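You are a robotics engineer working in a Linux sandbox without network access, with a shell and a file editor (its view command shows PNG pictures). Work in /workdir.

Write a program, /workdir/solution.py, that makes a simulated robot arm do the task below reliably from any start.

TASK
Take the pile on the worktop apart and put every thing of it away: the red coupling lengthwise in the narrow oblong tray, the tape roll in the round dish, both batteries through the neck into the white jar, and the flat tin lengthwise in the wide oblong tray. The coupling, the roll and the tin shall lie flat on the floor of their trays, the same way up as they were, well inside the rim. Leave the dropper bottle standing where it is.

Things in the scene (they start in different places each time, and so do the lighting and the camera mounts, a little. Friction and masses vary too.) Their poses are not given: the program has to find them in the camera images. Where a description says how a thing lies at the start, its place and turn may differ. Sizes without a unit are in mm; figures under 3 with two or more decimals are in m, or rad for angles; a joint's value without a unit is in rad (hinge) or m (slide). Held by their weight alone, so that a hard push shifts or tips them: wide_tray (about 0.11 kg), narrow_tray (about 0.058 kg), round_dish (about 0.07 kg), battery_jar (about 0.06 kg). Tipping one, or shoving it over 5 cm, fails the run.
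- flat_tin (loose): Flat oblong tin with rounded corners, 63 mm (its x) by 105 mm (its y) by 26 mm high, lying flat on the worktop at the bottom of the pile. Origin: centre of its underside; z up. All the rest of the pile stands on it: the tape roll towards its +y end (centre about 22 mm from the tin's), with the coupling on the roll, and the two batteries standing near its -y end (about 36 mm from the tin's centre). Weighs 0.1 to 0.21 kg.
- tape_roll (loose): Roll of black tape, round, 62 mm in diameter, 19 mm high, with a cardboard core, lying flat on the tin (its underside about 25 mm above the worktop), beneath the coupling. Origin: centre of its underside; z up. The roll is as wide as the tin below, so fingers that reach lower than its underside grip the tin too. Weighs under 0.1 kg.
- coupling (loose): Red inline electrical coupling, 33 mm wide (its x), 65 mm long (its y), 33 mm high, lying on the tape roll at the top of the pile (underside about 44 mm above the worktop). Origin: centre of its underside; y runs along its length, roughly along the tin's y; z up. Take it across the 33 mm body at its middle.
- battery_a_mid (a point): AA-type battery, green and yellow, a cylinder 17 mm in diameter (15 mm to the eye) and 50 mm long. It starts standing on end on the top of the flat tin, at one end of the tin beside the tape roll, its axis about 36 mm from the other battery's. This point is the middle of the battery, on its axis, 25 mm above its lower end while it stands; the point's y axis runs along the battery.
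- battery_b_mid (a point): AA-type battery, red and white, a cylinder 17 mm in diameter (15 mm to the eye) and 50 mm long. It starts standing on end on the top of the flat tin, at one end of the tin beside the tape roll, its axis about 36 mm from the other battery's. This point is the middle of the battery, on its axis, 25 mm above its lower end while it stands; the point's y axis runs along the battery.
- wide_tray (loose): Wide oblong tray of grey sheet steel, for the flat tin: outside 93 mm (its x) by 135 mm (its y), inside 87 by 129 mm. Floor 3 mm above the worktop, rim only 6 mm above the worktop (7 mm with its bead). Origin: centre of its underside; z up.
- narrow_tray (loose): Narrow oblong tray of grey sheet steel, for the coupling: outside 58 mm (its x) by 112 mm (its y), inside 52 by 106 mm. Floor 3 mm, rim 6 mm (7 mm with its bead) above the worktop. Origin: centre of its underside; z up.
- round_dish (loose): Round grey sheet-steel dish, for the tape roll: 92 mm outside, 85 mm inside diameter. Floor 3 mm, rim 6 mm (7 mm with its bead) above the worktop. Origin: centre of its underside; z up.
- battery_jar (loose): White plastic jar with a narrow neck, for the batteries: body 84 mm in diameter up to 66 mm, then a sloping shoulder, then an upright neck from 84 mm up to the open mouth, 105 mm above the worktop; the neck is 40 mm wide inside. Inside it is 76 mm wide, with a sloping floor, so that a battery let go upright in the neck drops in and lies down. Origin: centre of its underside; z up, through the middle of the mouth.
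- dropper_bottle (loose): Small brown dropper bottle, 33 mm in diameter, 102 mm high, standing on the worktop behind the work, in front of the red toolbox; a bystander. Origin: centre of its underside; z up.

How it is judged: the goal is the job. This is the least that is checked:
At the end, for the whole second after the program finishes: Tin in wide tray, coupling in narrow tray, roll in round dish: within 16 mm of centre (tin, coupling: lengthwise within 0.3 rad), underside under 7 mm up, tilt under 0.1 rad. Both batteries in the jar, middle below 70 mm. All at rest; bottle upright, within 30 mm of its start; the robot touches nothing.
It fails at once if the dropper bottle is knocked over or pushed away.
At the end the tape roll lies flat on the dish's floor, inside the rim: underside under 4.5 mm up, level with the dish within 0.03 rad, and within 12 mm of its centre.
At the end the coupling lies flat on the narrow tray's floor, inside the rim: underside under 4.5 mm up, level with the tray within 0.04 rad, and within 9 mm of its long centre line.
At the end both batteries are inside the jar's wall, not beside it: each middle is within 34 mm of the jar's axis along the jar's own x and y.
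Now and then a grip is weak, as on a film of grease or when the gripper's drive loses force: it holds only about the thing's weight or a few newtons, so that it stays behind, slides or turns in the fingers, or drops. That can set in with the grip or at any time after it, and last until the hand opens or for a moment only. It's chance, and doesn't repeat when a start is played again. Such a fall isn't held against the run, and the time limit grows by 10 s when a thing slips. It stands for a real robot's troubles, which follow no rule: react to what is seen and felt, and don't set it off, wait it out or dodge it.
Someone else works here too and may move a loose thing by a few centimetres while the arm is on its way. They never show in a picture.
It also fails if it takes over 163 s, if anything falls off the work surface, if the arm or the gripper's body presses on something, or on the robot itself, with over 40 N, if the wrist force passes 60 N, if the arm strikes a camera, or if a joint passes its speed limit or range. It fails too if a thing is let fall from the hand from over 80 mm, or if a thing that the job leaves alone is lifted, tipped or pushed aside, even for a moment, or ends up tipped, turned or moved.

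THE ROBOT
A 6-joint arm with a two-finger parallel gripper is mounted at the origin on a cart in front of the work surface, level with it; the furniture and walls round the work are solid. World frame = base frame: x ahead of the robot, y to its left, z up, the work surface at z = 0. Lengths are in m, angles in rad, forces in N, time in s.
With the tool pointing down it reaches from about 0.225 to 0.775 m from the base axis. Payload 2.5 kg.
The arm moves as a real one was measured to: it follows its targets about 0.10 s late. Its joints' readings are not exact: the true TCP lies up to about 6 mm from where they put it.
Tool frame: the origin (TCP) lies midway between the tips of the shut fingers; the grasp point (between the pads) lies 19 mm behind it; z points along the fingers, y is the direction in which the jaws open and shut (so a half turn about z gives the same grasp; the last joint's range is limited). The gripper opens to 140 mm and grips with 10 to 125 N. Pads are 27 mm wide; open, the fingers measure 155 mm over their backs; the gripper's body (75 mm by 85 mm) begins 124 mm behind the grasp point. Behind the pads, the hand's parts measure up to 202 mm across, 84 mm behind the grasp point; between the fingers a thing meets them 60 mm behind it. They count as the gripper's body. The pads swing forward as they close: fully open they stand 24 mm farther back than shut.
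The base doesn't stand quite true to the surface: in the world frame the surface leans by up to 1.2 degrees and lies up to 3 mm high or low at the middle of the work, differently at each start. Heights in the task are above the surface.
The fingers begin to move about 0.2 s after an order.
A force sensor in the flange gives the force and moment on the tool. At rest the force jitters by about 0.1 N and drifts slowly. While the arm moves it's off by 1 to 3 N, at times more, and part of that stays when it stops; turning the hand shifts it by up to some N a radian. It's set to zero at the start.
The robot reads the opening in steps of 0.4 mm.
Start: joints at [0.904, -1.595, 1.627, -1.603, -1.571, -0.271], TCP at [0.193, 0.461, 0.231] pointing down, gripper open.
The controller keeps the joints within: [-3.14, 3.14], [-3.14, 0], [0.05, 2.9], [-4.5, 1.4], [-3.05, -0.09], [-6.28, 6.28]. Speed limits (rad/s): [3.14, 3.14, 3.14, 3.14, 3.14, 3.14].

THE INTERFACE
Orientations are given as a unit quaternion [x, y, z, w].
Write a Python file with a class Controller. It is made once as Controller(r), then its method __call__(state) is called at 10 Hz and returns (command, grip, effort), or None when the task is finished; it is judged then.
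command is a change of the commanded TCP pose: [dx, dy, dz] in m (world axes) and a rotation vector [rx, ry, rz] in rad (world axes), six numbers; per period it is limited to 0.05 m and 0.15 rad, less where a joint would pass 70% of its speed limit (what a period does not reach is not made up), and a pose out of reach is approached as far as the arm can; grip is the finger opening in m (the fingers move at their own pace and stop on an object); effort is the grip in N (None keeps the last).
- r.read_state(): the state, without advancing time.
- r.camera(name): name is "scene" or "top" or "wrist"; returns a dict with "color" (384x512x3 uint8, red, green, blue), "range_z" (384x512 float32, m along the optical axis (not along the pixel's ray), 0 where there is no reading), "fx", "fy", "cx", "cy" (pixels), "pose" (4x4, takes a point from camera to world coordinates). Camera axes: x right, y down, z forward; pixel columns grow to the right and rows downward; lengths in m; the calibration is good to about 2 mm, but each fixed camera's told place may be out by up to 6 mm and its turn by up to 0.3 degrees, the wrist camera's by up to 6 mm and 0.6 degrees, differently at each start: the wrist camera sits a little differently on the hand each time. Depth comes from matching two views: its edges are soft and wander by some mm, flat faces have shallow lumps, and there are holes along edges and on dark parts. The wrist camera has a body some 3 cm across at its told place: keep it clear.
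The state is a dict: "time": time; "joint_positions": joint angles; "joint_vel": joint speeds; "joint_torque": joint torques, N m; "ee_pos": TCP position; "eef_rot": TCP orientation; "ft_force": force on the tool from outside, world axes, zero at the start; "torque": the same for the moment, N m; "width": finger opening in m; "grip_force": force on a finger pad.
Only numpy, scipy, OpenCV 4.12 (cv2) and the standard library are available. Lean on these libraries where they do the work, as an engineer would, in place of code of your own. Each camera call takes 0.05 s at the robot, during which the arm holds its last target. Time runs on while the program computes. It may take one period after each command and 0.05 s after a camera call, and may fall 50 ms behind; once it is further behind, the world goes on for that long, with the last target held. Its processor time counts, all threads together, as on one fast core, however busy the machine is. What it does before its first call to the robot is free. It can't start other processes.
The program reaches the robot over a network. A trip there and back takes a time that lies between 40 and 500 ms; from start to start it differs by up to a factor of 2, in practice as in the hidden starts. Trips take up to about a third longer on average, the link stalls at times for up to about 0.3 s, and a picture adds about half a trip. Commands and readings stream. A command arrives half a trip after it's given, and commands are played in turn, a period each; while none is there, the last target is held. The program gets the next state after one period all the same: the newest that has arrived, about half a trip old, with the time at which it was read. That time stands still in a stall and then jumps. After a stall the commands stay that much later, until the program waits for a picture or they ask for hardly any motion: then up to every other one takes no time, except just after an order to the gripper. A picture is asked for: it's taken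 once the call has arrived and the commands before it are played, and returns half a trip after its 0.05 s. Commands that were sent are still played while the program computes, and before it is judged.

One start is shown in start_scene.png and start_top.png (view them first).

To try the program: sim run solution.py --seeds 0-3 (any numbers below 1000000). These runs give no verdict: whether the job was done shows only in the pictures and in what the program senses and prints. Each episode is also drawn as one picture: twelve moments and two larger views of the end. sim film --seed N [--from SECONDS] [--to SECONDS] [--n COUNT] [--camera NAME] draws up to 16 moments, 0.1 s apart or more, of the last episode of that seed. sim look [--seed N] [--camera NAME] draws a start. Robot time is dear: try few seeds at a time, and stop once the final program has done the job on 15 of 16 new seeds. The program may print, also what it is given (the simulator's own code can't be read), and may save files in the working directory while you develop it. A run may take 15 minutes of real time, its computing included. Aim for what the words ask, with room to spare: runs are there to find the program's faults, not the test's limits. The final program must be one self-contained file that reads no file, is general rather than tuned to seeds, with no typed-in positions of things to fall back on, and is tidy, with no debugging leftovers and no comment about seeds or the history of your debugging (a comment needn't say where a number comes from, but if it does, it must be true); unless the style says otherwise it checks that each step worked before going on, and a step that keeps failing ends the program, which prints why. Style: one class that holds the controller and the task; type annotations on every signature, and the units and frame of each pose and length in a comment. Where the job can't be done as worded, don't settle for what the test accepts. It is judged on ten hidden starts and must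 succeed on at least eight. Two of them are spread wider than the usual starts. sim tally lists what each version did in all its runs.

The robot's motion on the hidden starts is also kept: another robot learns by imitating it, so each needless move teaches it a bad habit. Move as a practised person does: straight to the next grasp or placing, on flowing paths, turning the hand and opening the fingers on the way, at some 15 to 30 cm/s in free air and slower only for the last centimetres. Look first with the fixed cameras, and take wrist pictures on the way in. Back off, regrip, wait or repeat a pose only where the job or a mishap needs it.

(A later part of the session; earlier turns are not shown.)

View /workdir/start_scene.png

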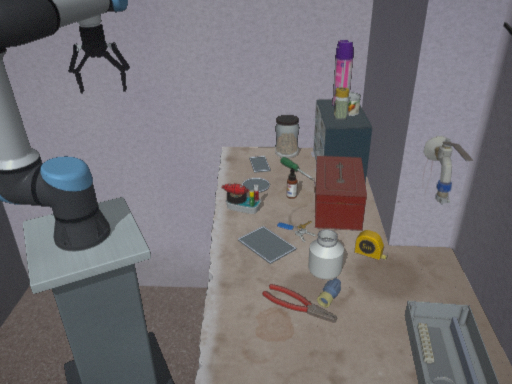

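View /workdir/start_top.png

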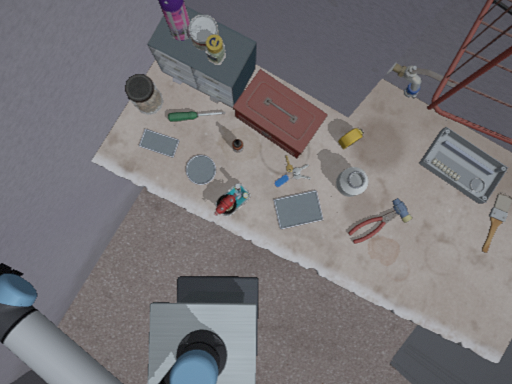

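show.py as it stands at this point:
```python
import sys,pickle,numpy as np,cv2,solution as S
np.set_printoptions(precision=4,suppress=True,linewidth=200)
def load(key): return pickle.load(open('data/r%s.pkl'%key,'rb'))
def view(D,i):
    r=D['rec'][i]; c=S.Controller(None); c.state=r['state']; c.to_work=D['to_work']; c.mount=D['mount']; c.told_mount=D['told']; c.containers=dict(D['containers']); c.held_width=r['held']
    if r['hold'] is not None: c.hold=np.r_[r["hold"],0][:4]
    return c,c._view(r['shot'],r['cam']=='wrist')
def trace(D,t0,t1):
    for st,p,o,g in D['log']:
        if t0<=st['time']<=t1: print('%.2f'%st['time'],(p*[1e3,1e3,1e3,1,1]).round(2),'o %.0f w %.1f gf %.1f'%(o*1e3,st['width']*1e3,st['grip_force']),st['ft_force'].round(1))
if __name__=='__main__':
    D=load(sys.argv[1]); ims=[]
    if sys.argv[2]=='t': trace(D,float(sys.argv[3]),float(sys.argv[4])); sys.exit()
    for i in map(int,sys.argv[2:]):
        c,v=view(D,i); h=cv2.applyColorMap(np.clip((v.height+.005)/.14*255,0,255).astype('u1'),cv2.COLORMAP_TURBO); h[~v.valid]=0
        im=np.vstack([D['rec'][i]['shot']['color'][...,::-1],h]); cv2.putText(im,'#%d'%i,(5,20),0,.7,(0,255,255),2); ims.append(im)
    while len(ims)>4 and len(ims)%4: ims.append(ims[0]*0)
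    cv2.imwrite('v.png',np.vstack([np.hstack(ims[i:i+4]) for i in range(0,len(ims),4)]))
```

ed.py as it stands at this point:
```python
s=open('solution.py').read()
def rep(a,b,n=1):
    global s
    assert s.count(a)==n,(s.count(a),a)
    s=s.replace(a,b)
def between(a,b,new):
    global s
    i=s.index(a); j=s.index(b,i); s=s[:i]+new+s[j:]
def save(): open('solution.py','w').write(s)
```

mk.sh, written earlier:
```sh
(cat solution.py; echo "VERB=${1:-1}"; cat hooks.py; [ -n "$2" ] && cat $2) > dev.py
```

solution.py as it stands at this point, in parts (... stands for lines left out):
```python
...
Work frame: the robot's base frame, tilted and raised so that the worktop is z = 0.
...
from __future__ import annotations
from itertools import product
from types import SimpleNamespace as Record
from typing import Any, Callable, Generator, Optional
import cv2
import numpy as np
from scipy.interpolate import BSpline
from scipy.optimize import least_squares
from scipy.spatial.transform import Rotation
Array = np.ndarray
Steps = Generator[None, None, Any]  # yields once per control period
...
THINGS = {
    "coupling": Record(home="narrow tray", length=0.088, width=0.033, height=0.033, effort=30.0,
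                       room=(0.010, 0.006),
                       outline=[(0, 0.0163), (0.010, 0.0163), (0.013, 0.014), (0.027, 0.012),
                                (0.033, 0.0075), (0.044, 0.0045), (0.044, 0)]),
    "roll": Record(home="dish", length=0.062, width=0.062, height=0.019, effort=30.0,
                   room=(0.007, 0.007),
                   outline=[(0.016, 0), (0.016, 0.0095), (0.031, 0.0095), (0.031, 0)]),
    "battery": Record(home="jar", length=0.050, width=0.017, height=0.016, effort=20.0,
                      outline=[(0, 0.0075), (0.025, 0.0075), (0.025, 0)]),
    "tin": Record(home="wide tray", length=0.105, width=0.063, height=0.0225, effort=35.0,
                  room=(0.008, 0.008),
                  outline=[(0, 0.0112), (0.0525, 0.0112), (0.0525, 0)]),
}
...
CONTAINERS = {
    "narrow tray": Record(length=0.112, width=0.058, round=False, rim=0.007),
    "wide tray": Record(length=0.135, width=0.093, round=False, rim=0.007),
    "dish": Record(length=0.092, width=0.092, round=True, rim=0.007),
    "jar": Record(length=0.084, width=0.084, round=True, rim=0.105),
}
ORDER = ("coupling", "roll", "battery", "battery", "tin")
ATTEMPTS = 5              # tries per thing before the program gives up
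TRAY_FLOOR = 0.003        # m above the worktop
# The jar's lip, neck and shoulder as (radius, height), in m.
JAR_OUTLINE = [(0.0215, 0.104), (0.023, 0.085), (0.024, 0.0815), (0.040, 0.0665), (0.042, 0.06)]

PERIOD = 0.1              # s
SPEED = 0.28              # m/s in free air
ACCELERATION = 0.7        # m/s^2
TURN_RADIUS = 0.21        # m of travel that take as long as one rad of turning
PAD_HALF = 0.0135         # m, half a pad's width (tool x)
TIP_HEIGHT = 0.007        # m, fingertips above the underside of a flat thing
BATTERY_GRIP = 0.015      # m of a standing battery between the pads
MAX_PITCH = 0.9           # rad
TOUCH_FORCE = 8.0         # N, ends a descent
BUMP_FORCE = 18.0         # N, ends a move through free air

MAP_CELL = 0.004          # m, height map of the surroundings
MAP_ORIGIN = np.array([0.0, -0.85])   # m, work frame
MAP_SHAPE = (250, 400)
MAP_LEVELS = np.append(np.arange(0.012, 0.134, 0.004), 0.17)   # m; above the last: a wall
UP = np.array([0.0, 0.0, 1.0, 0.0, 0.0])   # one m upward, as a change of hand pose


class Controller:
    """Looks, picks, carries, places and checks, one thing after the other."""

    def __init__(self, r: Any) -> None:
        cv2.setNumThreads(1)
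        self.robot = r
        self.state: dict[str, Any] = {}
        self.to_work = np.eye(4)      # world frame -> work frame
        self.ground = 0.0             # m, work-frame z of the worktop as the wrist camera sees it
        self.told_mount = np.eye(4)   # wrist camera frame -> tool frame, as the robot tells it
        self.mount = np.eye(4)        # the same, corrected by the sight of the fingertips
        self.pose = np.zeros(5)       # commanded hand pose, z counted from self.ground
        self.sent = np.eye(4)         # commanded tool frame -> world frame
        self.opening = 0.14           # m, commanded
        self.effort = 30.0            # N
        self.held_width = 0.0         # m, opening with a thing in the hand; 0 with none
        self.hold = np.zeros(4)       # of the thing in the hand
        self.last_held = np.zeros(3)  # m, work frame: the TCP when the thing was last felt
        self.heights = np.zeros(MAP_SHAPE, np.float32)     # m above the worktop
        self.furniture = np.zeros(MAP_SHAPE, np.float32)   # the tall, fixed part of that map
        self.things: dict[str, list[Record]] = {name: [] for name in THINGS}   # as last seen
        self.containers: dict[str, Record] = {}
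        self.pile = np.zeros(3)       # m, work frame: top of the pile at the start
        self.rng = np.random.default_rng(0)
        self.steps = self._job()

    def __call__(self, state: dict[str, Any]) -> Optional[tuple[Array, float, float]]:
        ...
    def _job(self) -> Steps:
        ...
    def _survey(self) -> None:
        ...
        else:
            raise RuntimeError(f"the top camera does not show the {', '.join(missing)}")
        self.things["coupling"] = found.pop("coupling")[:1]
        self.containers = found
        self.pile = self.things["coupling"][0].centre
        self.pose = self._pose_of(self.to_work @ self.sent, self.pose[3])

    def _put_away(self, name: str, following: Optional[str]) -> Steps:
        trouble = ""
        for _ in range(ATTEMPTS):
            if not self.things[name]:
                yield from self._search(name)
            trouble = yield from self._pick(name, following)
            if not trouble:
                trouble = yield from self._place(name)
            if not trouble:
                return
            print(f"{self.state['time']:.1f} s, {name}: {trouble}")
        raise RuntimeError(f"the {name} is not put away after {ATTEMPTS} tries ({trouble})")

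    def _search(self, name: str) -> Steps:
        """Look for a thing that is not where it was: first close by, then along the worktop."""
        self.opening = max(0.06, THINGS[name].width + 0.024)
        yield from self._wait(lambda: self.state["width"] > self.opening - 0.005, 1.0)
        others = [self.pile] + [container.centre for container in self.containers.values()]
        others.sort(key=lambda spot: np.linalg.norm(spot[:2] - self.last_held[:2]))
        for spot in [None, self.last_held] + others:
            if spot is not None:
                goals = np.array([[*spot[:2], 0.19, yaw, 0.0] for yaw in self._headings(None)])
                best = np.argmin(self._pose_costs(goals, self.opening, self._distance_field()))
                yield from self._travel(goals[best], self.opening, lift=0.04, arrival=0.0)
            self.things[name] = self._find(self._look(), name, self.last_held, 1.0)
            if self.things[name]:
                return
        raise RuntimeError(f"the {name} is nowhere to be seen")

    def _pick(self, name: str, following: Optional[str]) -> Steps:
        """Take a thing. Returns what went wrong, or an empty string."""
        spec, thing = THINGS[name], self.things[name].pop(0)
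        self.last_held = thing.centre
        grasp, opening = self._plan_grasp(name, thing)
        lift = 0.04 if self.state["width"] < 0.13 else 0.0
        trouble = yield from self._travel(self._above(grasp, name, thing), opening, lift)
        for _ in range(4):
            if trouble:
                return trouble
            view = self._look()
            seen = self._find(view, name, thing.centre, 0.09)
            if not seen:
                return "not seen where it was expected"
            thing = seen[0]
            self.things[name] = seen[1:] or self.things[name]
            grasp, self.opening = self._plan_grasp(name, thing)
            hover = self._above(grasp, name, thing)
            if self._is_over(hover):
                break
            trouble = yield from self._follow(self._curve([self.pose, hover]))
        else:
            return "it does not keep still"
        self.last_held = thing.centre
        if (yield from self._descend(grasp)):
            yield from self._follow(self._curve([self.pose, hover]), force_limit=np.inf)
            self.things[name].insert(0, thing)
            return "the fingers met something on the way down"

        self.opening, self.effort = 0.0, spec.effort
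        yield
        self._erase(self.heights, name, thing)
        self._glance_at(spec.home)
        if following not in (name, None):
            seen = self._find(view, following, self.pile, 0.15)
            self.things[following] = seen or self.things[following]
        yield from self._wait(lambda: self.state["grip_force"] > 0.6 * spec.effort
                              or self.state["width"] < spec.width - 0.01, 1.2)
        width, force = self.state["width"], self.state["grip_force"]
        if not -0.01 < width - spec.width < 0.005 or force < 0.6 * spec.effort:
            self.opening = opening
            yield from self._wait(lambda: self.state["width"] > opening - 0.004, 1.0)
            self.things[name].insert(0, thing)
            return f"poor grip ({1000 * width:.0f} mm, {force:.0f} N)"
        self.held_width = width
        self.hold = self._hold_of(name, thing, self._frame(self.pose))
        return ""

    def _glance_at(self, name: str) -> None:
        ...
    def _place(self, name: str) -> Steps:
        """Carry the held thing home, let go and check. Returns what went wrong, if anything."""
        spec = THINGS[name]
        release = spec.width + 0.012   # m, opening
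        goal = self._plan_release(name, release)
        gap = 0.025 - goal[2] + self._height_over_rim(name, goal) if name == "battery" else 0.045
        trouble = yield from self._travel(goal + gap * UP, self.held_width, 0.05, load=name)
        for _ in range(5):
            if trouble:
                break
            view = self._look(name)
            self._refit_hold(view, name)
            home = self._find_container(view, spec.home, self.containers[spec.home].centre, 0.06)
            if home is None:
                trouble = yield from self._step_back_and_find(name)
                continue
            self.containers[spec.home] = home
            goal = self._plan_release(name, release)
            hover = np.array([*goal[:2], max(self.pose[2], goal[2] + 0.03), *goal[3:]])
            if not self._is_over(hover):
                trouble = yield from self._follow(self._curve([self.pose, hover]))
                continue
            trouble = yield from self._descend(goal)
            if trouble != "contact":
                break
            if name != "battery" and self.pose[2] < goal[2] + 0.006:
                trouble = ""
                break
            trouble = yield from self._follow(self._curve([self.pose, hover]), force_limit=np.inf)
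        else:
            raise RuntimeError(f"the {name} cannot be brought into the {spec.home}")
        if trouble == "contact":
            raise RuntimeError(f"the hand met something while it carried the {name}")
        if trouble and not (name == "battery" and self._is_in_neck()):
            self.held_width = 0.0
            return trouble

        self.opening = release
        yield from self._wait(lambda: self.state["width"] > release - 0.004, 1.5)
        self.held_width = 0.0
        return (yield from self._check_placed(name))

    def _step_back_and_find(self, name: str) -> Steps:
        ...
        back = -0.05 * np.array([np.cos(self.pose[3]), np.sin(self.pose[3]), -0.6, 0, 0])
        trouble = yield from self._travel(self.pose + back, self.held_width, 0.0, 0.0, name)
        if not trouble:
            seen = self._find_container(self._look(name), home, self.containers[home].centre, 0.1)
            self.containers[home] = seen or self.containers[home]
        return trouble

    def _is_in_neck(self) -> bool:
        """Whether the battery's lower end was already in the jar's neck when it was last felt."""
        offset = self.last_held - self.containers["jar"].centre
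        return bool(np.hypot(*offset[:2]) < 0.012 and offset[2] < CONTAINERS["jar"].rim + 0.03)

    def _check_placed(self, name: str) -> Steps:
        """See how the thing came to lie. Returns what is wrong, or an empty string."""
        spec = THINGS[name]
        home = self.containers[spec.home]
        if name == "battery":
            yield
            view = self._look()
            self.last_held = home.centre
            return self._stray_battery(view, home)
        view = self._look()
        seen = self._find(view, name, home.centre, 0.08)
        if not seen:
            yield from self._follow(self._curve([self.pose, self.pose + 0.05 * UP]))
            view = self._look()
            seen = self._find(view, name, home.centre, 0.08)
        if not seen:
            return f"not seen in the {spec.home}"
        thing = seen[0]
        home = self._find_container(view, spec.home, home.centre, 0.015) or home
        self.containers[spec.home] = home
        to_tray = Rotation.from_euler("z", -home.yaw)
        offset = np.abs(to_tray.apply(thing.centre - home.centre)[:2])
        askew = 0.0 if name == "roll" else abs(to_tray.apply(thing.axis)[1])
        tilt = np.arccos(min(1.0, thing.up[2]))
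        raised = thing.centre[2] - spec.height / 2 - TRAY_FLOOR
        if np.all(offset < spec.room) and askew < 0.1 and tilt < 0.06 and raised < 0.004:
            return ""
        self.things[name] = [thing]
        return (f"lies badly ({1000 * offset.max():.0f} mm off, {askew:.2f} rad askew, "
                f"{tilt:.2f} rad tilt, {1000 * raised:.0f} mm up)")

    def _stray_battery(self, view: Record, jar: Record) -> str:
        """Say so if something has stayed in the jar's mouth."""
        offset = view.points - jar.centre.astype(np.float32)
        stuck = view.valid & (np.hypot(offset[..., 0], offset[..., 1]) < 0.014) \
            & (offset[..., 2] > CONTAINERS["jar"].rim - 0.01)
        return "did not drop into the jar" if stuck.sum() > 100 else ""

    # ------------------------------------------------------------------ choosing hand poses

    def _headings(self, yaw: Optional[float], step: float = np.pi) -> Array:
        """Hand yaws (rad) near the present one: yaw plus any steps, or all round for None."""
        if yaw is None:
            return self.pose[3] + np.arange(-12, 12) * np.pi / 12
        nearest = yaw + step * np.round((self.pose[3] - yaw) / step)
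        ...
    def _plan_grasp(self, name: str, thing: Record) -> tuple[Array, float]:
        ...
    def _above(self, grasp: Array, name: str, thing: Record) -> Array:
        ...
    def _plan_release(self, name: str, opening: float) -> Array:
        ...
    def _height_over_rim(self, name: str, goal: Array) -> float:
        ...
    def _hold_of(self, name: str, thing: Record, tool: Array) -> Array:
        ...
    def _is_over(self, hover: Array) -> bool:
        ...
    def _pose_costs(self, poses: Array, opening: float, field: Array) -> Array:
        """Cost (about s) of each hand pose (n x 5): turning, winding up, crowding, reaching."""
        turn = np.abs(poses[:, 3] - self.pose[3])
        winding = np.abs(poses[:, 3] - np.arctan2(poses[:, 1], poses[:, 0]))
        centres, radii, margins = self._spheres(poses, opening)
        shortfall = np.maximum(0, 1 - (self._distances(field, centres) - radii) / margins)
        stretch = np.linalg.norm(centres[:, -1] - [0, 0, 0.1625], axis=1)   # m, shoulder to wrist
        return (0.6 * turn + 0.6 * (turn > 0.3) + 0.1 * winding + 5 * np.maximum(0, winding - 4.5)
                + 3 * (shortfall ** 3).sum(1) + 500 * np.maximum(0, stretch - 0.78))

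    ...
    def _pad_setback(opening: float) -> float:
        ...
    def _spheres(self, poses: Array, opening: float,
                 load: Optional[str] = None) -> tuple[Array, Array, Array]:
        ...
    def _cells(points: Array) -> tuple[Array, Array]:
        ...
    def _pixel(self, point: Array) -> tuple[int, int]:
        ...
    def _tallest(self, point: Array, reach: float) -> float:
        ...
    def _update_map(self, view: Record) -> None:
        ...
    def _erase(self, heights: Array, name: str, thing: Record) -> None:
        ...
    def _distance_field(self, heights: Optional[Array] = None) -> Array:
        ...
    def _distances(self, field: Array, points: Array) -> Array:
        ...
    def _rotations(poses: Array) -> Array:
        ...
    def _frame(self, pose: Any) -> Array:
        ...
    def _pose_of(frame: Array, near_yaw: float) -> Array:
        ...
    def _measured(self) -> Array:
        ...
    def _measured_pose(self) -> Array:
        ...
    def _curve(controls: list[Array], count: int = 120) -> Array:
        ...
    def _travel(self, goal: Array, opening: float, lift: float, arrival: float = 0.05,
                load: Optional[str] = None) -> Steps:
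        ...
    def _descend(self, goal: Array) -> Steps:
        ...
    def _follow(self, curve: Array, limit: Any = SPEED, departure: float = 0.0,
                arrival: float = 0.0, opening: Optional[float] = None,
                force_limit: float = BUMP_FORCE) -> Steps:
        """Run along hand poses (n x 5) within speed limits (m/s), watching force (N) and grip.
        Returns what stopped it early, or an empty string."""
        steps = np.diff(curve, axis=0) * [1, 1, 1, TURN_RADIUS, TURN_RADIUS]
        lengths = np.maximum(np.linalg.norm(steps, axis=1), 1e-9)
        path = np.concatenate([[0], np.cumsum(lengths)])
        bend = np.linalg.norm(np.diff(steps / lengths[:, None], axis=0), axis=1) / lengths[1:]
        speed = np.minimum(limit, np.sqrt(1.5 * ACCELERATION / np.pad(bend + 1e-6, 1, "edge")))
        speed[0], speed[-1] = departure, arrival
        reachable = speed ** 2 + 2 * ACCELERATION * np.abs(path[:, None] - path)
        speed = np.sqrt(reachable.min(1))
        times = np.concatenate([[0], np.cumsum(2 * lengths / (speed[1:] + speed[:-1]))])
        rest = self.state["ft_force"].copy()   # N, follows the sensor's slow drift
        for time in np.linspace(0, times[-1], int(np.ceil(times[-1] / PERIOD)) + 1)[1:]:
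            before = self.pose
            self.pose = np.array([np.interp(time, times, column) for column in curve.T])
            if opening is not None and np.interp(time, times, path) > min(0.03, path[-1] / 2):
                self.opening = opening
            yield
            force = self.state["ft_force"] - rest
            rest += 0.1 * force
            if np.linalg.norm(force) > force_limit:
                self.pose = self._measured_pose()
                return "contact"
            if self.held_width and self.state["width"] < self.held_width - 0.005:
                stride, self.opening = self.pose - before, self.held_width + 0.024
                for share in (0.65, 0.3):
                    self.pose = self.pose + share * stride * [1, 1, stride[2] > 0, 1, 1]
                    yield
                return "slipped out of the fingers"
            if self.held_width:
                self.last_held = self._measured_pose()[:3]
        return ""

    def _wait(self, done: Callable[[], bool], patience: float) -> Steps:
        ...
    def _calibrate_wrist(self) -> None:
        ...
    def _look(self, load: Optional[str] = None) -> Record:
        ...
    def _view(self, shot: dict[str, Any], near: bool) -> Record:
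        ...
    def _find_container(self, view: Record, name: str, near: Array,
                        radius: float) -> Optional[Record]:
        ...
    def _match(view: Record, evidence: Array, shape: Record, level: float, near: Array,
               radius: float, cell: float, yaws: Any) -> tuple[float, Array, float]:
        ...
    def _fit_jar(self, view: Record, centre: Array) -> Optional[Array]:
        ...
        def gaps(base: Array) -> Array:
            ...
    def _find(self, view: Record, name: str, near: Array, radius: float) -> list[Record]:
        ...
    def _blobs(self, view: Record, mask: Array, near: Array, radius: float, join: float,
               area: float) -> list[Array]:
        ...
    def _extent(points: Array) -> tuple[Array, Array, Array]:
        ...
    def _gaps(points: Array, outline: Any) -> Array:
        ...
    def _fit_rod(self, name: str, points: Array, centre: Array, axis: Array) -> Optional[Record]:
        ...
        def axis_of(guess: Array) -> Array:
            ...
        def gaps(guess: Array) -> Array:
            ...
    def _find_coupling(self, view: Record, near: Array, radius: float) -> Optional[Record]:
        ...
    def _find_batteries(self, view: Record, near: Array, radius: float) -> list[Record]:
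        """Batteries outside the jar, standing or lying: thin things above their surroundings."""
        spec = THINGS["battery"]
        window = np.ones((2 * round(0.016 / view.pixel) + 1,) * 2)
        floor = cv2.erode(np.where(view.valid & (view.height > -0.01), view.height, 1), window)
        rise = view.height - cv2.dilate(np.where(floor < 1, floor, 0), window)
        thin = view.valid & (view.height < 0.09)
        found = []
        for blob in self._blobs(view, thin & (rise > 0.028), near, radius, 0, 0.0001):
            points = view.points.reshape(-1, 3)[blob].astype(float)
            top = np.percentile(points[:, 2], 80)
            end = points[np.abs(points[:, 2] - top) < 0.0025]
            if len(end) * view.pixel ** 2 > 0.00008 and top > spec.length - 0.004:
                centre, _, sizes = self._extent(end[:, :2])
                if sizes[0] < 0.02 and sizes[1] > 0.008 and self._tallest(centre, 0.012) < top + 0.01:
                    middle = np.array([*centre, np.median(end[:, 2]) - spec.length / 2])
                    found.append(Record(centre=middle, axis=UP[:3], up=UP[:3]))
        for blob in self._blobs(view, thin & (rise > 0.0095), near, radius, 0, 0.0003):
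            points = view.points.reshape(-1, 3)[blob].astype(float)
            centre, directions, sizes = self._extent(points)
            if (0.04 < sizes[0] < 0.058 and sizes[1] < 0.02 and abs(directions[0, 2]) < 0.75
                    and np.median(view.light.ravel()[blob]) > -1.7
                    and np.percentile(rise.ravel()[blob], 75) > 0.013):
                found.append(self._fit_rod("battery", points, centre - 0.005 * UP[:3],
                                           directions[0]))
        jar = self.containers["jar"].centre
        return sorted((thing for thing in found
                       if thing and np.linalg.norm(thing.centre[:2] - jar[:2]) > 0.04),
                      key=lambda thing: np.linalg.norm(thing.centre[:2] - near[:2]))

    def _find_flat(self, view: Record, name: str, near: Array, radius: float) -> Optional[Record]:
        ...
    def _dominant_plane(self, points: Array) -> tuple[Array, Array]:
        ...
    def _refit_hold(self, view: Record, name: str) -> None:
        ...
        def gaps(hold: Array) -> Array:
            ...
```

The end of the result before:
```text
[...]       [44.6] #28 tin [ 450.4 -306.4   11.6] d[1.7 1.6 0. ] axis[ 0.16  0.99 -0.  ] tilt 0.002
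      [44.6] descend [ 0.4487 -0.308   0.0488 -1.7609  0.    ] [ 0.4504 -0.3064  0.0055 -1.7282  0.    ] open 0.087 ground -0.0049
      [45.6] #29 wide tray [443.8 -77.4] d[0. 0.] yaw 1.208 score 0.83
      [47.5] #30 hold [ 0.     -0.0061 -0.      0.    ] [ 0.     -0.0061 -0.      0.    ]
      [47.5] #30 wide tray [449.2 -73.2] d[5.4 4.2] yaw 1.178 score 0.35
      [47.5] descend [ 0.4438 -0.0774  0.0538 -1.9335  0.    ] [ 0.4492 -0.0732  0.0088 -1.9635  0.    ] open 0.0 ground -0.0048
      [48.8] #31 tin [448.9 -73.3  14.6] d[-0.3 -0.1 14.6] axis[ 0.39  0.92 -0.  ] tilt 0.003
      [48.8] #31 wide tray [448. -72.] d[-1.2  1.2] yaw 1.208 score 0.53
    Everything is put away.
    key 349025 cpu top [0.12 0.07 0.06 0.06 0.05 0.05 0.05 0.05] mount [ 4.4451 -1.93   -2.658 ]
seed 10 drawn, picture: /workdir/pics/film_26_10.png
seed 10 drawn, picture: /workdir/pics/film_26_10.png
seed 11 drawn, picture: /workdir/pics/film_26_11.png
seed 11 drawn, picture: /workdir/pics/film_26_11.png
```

```bash
cd /workdir; sim film --seed 10 --from 29.5 --to 37 --n 16 --camera scene; sim tally | tail -3; python3 show.py 390340 16 17 19 20; python3 show.py 390340 t 29 37 | awk 'NR%2'
```

View /workdir/v.png

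View /workdir/pics/film_26_11.png

```text
picture: /workdir/pics/part_1_10.png
version 6, dev.py: 6 runs, on seeds 4-9; peak wrist force 27 N, highest fall 34 mm, largest shift of a thing to be left alone 0 mm
version 7, dev.py: 2 runs, on seeds 10-11; peak wrist force 8 N, highest fall 57 mm, largest shift of a thing to be left alone 0 mm
The program as it stands hasn't run.
29.15 [602.26  26.99 119.68   1.59   0.  ] o 60 w 60.1 gf 0.0 [ 0.1 -1.2  0. ]
29.34 [599.43  30.65 140.36   1.56   0.04] o 31 w 60.1 gf 0.0 [-0.1 -0.9 -1. ]
29.55 [589.74  43.23 140.53   1.46   0.2 ] o 31 w 60.1 gf 0.0 [-0.5 -0.4  0.2]
29.75 [577.3   59.36 134.63   1.33   0.39] o 31 w 49.9 gf 0.0 [-0.2 -1.4  0.3]
29.94 [564.86  75.48 128.59   1.2    0.59] o 31 w 31.0 gf 0.0 [ 0.5 -0.4  0.3]
30.14 [552.59  91.4  121.96   1.07   0.78] o 31 w 31.0 gf 0.0 [ 1.6  0.  -0.6]
30.34 [545.29 100.87 107.65   0.99   0.89] o 31 w 31.0 gf 0.0 [ 1.3 -0.6 -0.7]
30.54 [546.09 101.4   89.83   0.98   0.9 ] o 31 w 31.0 gf 0.0 [ 0.6  1.9 -0.8]
30.98 [547.3  101.3   64.28   0.97   0.9 ] o 31 w 31.0 gf 0.0 [0.7 1.6 1.8]
31.17 [547.52 101.28  38.64   0.97   0.9 ] o 31 w 31.0 gf 0.0 [1.3 2.4 0.1]
31.37 [547.54 101.28  21.96   0.97   0.9 ] o 31 w 31.0 gf 0.0 [2.  2.9 0.3]
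31.57 [547.54 101.28  14.39   0.97   0.9 ] o 31 w 31.0 gf 0.0 [ 0.7  1.1 -0.1]
31.77 [547.54 101.28  13.11   0.97   0.9 ] o 0 w 31.0 gf 0.0 [0.8 1.7 0.6]
32.10 [547.54 101.28  17.3    0.97   0.9 ] o 0 w 15.1 gf 16.3 [0.7 1.1 2. ]
32.31 [547.56 101.25  42.18   0.97   0.9 ] o 0 w 14.7 gf 20.7 [ 0.9  1.3 -1. ]
32.50 [548.32 100.3   90.55   0.98   0.88] o 0 w 14.7 gf 20.7 [ 0.7  1.8 -1.6]
32.68 [552.73  94.79 122.33   1.02   0.75] o 0 w 14.7 gf 20.7 [ 0.5  1.8 -0.8]
32.90 [560.68  84.84 136.3    1.1    0.53] o 0 w 14.7 gf 20.7 [-0.6  1.2 -3.2]
33.11 [568.84  74.63 144.82   1.17   0.29] o 0 w 14.7 gf 20.7 [-0.9  1.7 -0.4]
33.30 [577.01  64.41 153.14   1.25   0.06] o 0 w 14.7 gf 20.7 [ 0.1  1.1 -0.1]
33.50 [585.18  54.19 161.46   1.33  -0.17] o 0 w 14.7 gf 20.7 [ 0.3  0.7 -0.3]
33.70 [593.35  43.96 169.56   1.41  -0.4 ] o 0 w 14.7 gf 20.7 [ 0.2 -0.4  0.8]
33.90 [600.29  35.28 172.26   1.47  -0.6 ] o 0 w 14.7 gf 20.7 [ 0.  -0.4 -0.5]
34.11 [602.7   32.26 161.65   1.5   -0.67] o 0 w 14.7 gf 20.7 [ 0.  -0.7  1.5]
34.56 [602.91  32.49 161.1    1.59  -0.67] o 0 w 14.7 gf 20.7 [ 0.2 -2.2  0.7]
34.76 [603.14  32.74 151.56   1.71  -0.67] o 0 w 14.7 gf 20.7 [ 0.2 -1.8  1.2]
34.95 [603.25  32.86 131.87   1.75  -0.67] o 0 w 14.7 gf 20.7 [-1.  -1.8  1.3]
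35.15 [603.25  32.86 120.25   1.76  -0.67] o 0 w 14.7 gf 20.7 [-0.8 -3.   0.7]
35.35 [603.25  32.86 115.46   1.76  -0.67] o 0 w 14.7 gf 20.7 [ 0.1 -2.   0.8]
35.55 [603.25  32.86 115.46   1.76  -0.67] o 29 w 14.7 gf 20.7 [ 0.3 -2.5  0.7]
35.75 [603.25  32.86 115.46   1.76  -0.67] o 29 w 22.7 gf 0.0 [ 0.3 -2.7  1.1]
35.95 [603.25  32.87 118.98   1.76  -0.67] o 29 w 29.1 gf 0.0 [ 0.4 -2.5  1.4]
36.33 [602.89  34.7  141.62   1.77  -0.66] o 29 w 29.1 gf 0.0 [ 0.1 -2.5  0.5]
36.52 [600.03  49.3  144.08   1.85  -0.59] o 87 w 29.1 gf 0.0 [ 0.5 -2.8  0.8]
36.73 [594.74  76.21 129.44   2.    -0.47] o 87 w 37.0 gf 0.0 [ 0.4 -3.2  1.2]
36.93 [589.16 104.67 112.3    2.16  -0.34] o 87 w 86.2 gf 0.0 [-0.4 -2.8  1.1]
```

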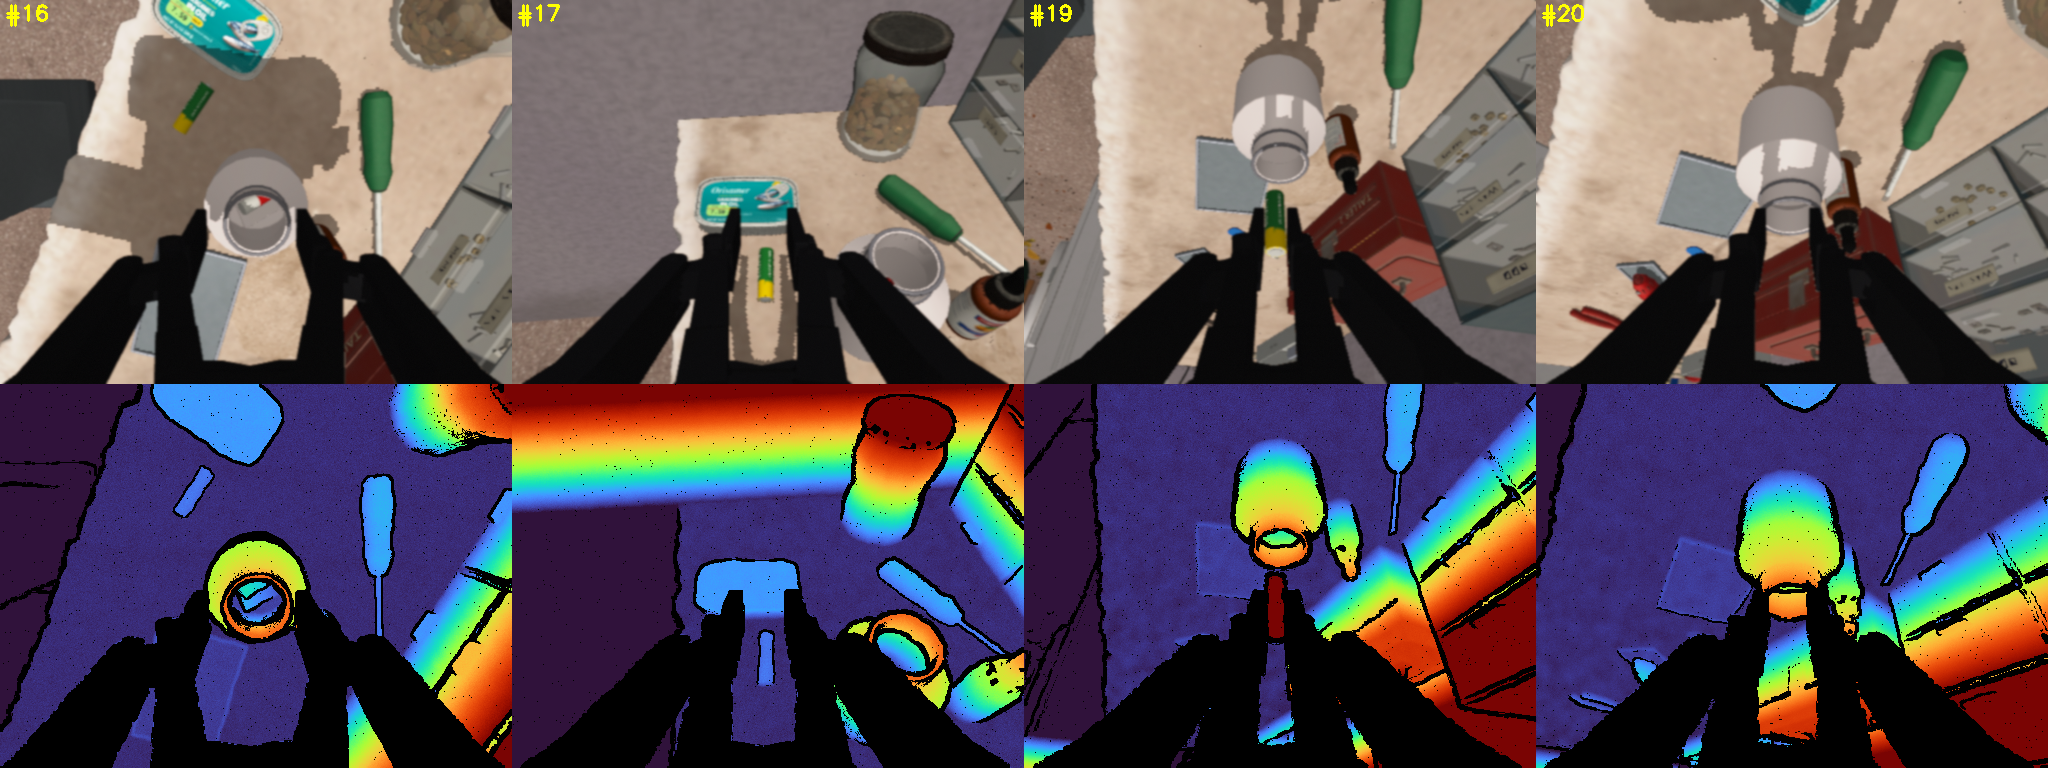

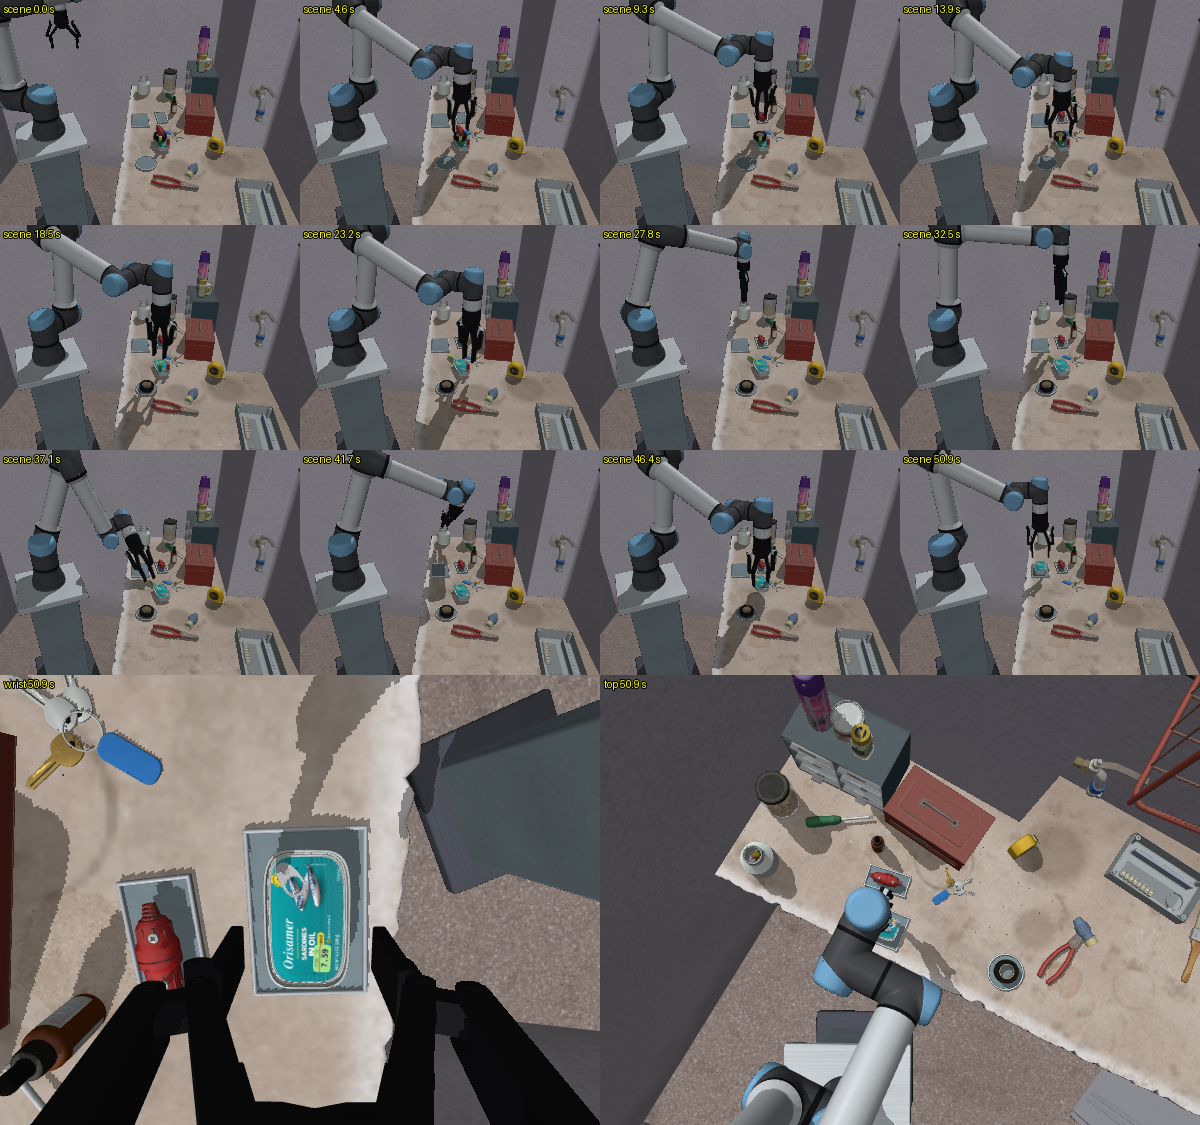

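```bash
cd /workdir; python3 - <<'E'
from ed import *
between("    def _put_away(","    def _pick(",'''    def _put_away(self, name: str, following: Optional[str]) -> Steps:
        """Bring one thing home, starting afresh from wherever a mishap leaves it."""
        trouble = ""
        self.missing_at = None if self.things[name] else self.pile
        for _ in range(ATTEMPTS):
            if self.missing_at is not None and not (yield from self._search(name)):
                if name == "battery" and self._over_jar(self.missing_at, 0.03):
                    print("The battery fell at the jar's mouth and lies nowhere outside it.")
                    return
                raise RuntimeError(f"the {name} is nowhere to be seen")
            self.missing_at = None
            trouble = yield from self._pick(name, following)
            if not trouble:
                trouble = yield from self._place(name)
            if not trouble:
                return
            print(f"{self.state['time']:.1f} s, {name}: {trouble}")
        raise RuntimeError(f"the {name} is not put away after {ATTEMPTS} tries ({trouble})")

    def _search(self, name: str) -> Steps:
        """Look for a missing thing, close by and then along the worktop. Returns whether found."""
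        self.opening = max(0.06, THINGS[name].width + 0.024)
        yield from self._wait(lambda: self.state["width"] > self.opening - 0.015, 1.0)
        spots = [self.missing_at, self.pile] + [home.centre for home in self.containers.values()]
        spots.sort(key=lambda spot: np.linalg.norm(spot[:2] - self.missing_at[:2]))
        for spot in [None] + spots:
            if spot is not None:
                goals = np.array([[*spot[:2], 0.19, yaw, 0.0] for yaw in self._headings(None)])
                best = np.argmin(self._pose_costs(goals, self.opening, self._distance_field()))
                if (yield from self._travel(goals[best], self.opening, lift=0.03, arrival=0.0)):
                    raise RuntimeError(f"the hand met something while it looked for the {name}")
            for thing in self._find(self._look(), name, self.missing_at, 1.0):
                if all(np.linalg.norm(thing.centre - other.centre) > 0.01
                       for other in self.things[name]):
                    self.things[name].insert(0, thing)
                    return True
        return False

''')
rep("        self.last_held = np.zeros(3)  # m, work frame: the TCP when the thing was last felt\n","        self.missing_at: Optional[Array] = None   # m, work frame: where a thing went missing\n")
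between("        self.last_held = thing.centre\n        grasp, opening","        self.opening, self.effort = 0.0",'''        grasp, opening = self._plan_grasp(name, thing)
        lift = 0.04 if self.state["width"] < 0.13 else 0.0
        blocked = yield from self._travel(self._above(grasp, name, thing), opening, lift)
        for _ in range(4):
            if blocked:
                raise RuntimeError(f"the hand met something on its way to the {name}")
            view = self._look()
            seen = self._find(view, name, thing.centre, 0.09)
            if not seen:
                self.missing_at = thing.centre
                return "not seen where it was expected"
            thing = seen[0]
            self.things[name] = seen[1:] or self.things[name]
            grasp, opening = self._plan_grasp(name, thing)
            self.opening, hover = opening, self._above(grasp, name, thing)
            if self._is_over(hover):
                break
            blocked = yield from self._travel(hover, opening, lift=0.0)
        else:
            self.things[name].insert(0, thing)
            return "it does not keep still"
        if (yield from self._descend(grasp)):
            yield from self._follow(self._curve([self.pose, hover]), force_limit=np.inf)
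            self.things[name].insert(0, thing)
            return "the fingers met something on the way down"

''')
rep('''        if trouble and not (name == "battery" and self._is_in_neck()):
            self.held_width = 0.0
            return trouble

        self.opening = release
        yield from self._wait(lambda: self.state["width"] > release - 0.004, 1.5)
        self.held_width = 0.0
''','''        self.held_width = 0.0
        if trouble and not (name == "battery" and self._over_jar(self.missing_at, 0.01)
                            and self.missing_at[2] < goal[2] + 0.02):
            return trouble

        self.opening, self.missing_at = release, None
        yield from self._wait(lambda: self.state["width"] > release - 0.004, 1.5)
''')
between("    def _is_in_neck","    def _check_placed",'''    def _over_jar(self, point: Array, radius: float) -> bool:
        """Whether a work-frame point lies within a radius (m) of the jar's axis."""
        return bool(np.linalg.norm(point[:2] - self.containers["jar"].centre[:2]) < radius)

''')
rep('''            yield
            view = self._look()
            self.last_held = home.centre
            return self._stray_battery(view, home)
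''','''            return (yield from self._check_dropped_in())
''')
rep('''        if not seen:
            return f"not seen in''','''        if not seen:
            self.missing_at = home.centre
            return f"not seen in''')
between("    def _stray_battery","    # ------------------------------------------------------------------ choosing",'''    def _check_dropped_in(self) -> Steps:
        """See that the battery has left the jar's mouth. Returns an empty string if so."""
        for _ in range(3):
            yield
            view = self._look()
            high = view.points[view.valid & (view.height > CONTAINERS["jar"].rim - 0.01)]
            away = np.linalg.norm(high[:, :2] - self.containers["jar"].centre[:2], axis=1)
            if (away < 0.014).sum() < 100:
                return ""
        raise RuntimeError("a battery is stuck in the jar's mouth")

''')
rep("""                stride, self.opening = self.pose - before, self.held_width + 0.024
""","""                self.missing_at = self._measured_pose()[:3]
                stride, self.opening = self.pose - before, self.held_width + 0.024
""")
rep("""            if self.held_width:
                self.last_held = self._measured_pose()[:3]
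""","")
rep('''        jar = self.containers["jar"].centre
        return sorted((thing for thing in found
                       if thing and np.linalg.norm(thing.centre[:2] - jar[:2]) > 0.04),
''','''        return sorted((thing for thing in found if thing and not self._over_jar(thing.centre, 0.04)),
''')
rep("0.6 * (turn > 0.3)","0.6 * (turn > 0.1)")
rep("ATTEMPTS = 5 ","ATTEMPTS = 6 ")
rep("MAP_LEVELS = np.append(np.arange(0.012, 0.134, 0.004), 0.17)","MAP_LEVELS = np.append(np.arange(0.006, 0.136, 0.004), 0.17)")
save()
E
(echo "DROPS={'coupling':8,'roll':6,'tin':7}"; cat drop.py) > d1.py; sh mk.sh 0 d1.py; sim run dev.py --seeds 12-14
```

```text
seed 12: ran (50.69 s, 0.69 s of it while the program computed)
  peaks (forces smoothed over 0.04 s; joint_speed as a share of its limit): {'wrist_N': 7.54, 'joint_speed': 0.36}
  printed:
      [5.1] DROP coupling [ 0.499  -0.1103  0.0939  0.7194 -0.    ]
    5.9 s, coupling: slipped out of the fingers
      [16.0] DROP roll [ 0.5422 -0.006   0.0769  1.2981  0.    ]
    16.8 s, roll: slipped out of the fingers
      [19.7] #13 dish NONE score 0.29
      [19.7] #13 battery NONE
      [40.2] DROP tin [ 0.5242  0.043   0.0603  0.6817 -0.    ]
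    41.0 s, tin: slipped out of the fingers
      [41.5] #26 tin NONE
    Everything is put away.
    key 344961 cpu top [0.14 0.08 0.07 0.06 0.06 0.06 0.06 0.06] mount [-2.1283  1.4368  3.6748]
seed 13: ran (53.82 s, 0.89 s of it while the program computed)
  peaks (forces smoothed over 0.04 s; joint_speed as a share of its limit): {'wrist_N': 25.17, 'joint_speed': 0.36}; upsets: ['wide_tray was moved 32 mm at 3.5 s']
  printed:
      [5.8] DROP coupling [ 0.4202 -0.2118  0.0935  1.6469  0.    ]
    6.6 s, coupling: slipped out of the fingers
      [9.6] #6 roll NONE
    11.8 s, coupling: moved in the fingers, allowing for it
      [11.8] #7 hold [-0.0002 -0.0088  0.      0.    ] [-0.0023  0.0006 -0.0688  0.    ]
      [17.4] DROP roll [ 0.4098 -0.28    0.0768  1.1781  0.    ]
    18.1 s, roll: slipped out of the fingers
      [21.1] #13 battery NONE
      [45.3] DROP tin [ 0.433  -0.3974  0.0714  1.735   0.    ]
    46.1 s, tin: slipped out of the fingers
      [48.9] #28 wide tray NONE score 0.29
    50.3 s, tin: moved in the fingers, allowing for it
      [50.3] #29 hold [ 0.     -0.0077 -0.      0.    ] [ 0.0004 -0.0075 -0.0095 -0.1219]
    Everything is put away.
    key 398432 cpu top [0.14 0.08 0.08 0.07 0.07 0.06 0.06 0.06] mount [-0.5852 -2.9371  2.6385]
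seed 14: stopped at 8.94 s: the force at the wrist passed 60 N (8.94 s, 0.22 s of it while the program computed)
  peaks (forces smoothed over 0.04 s; joint_speed as a share of its limit): {'wrist_N': 63.36, 'joint_speed': 0.42}
  printed:
      [4.8] DROP coupling [0.5955 0.1181 0.1246 1.5849 0.    ]
    5.6 s, coupling: slipped out of the fingers
seed 12 drawn, picture: /workdir/pics/film_29_12.png
seed 13 drawn, picture: /workdir/pics/film_29_13.png
seed 14 drawn, picture: /workdir/pics/film_29_14.png
3 run
```

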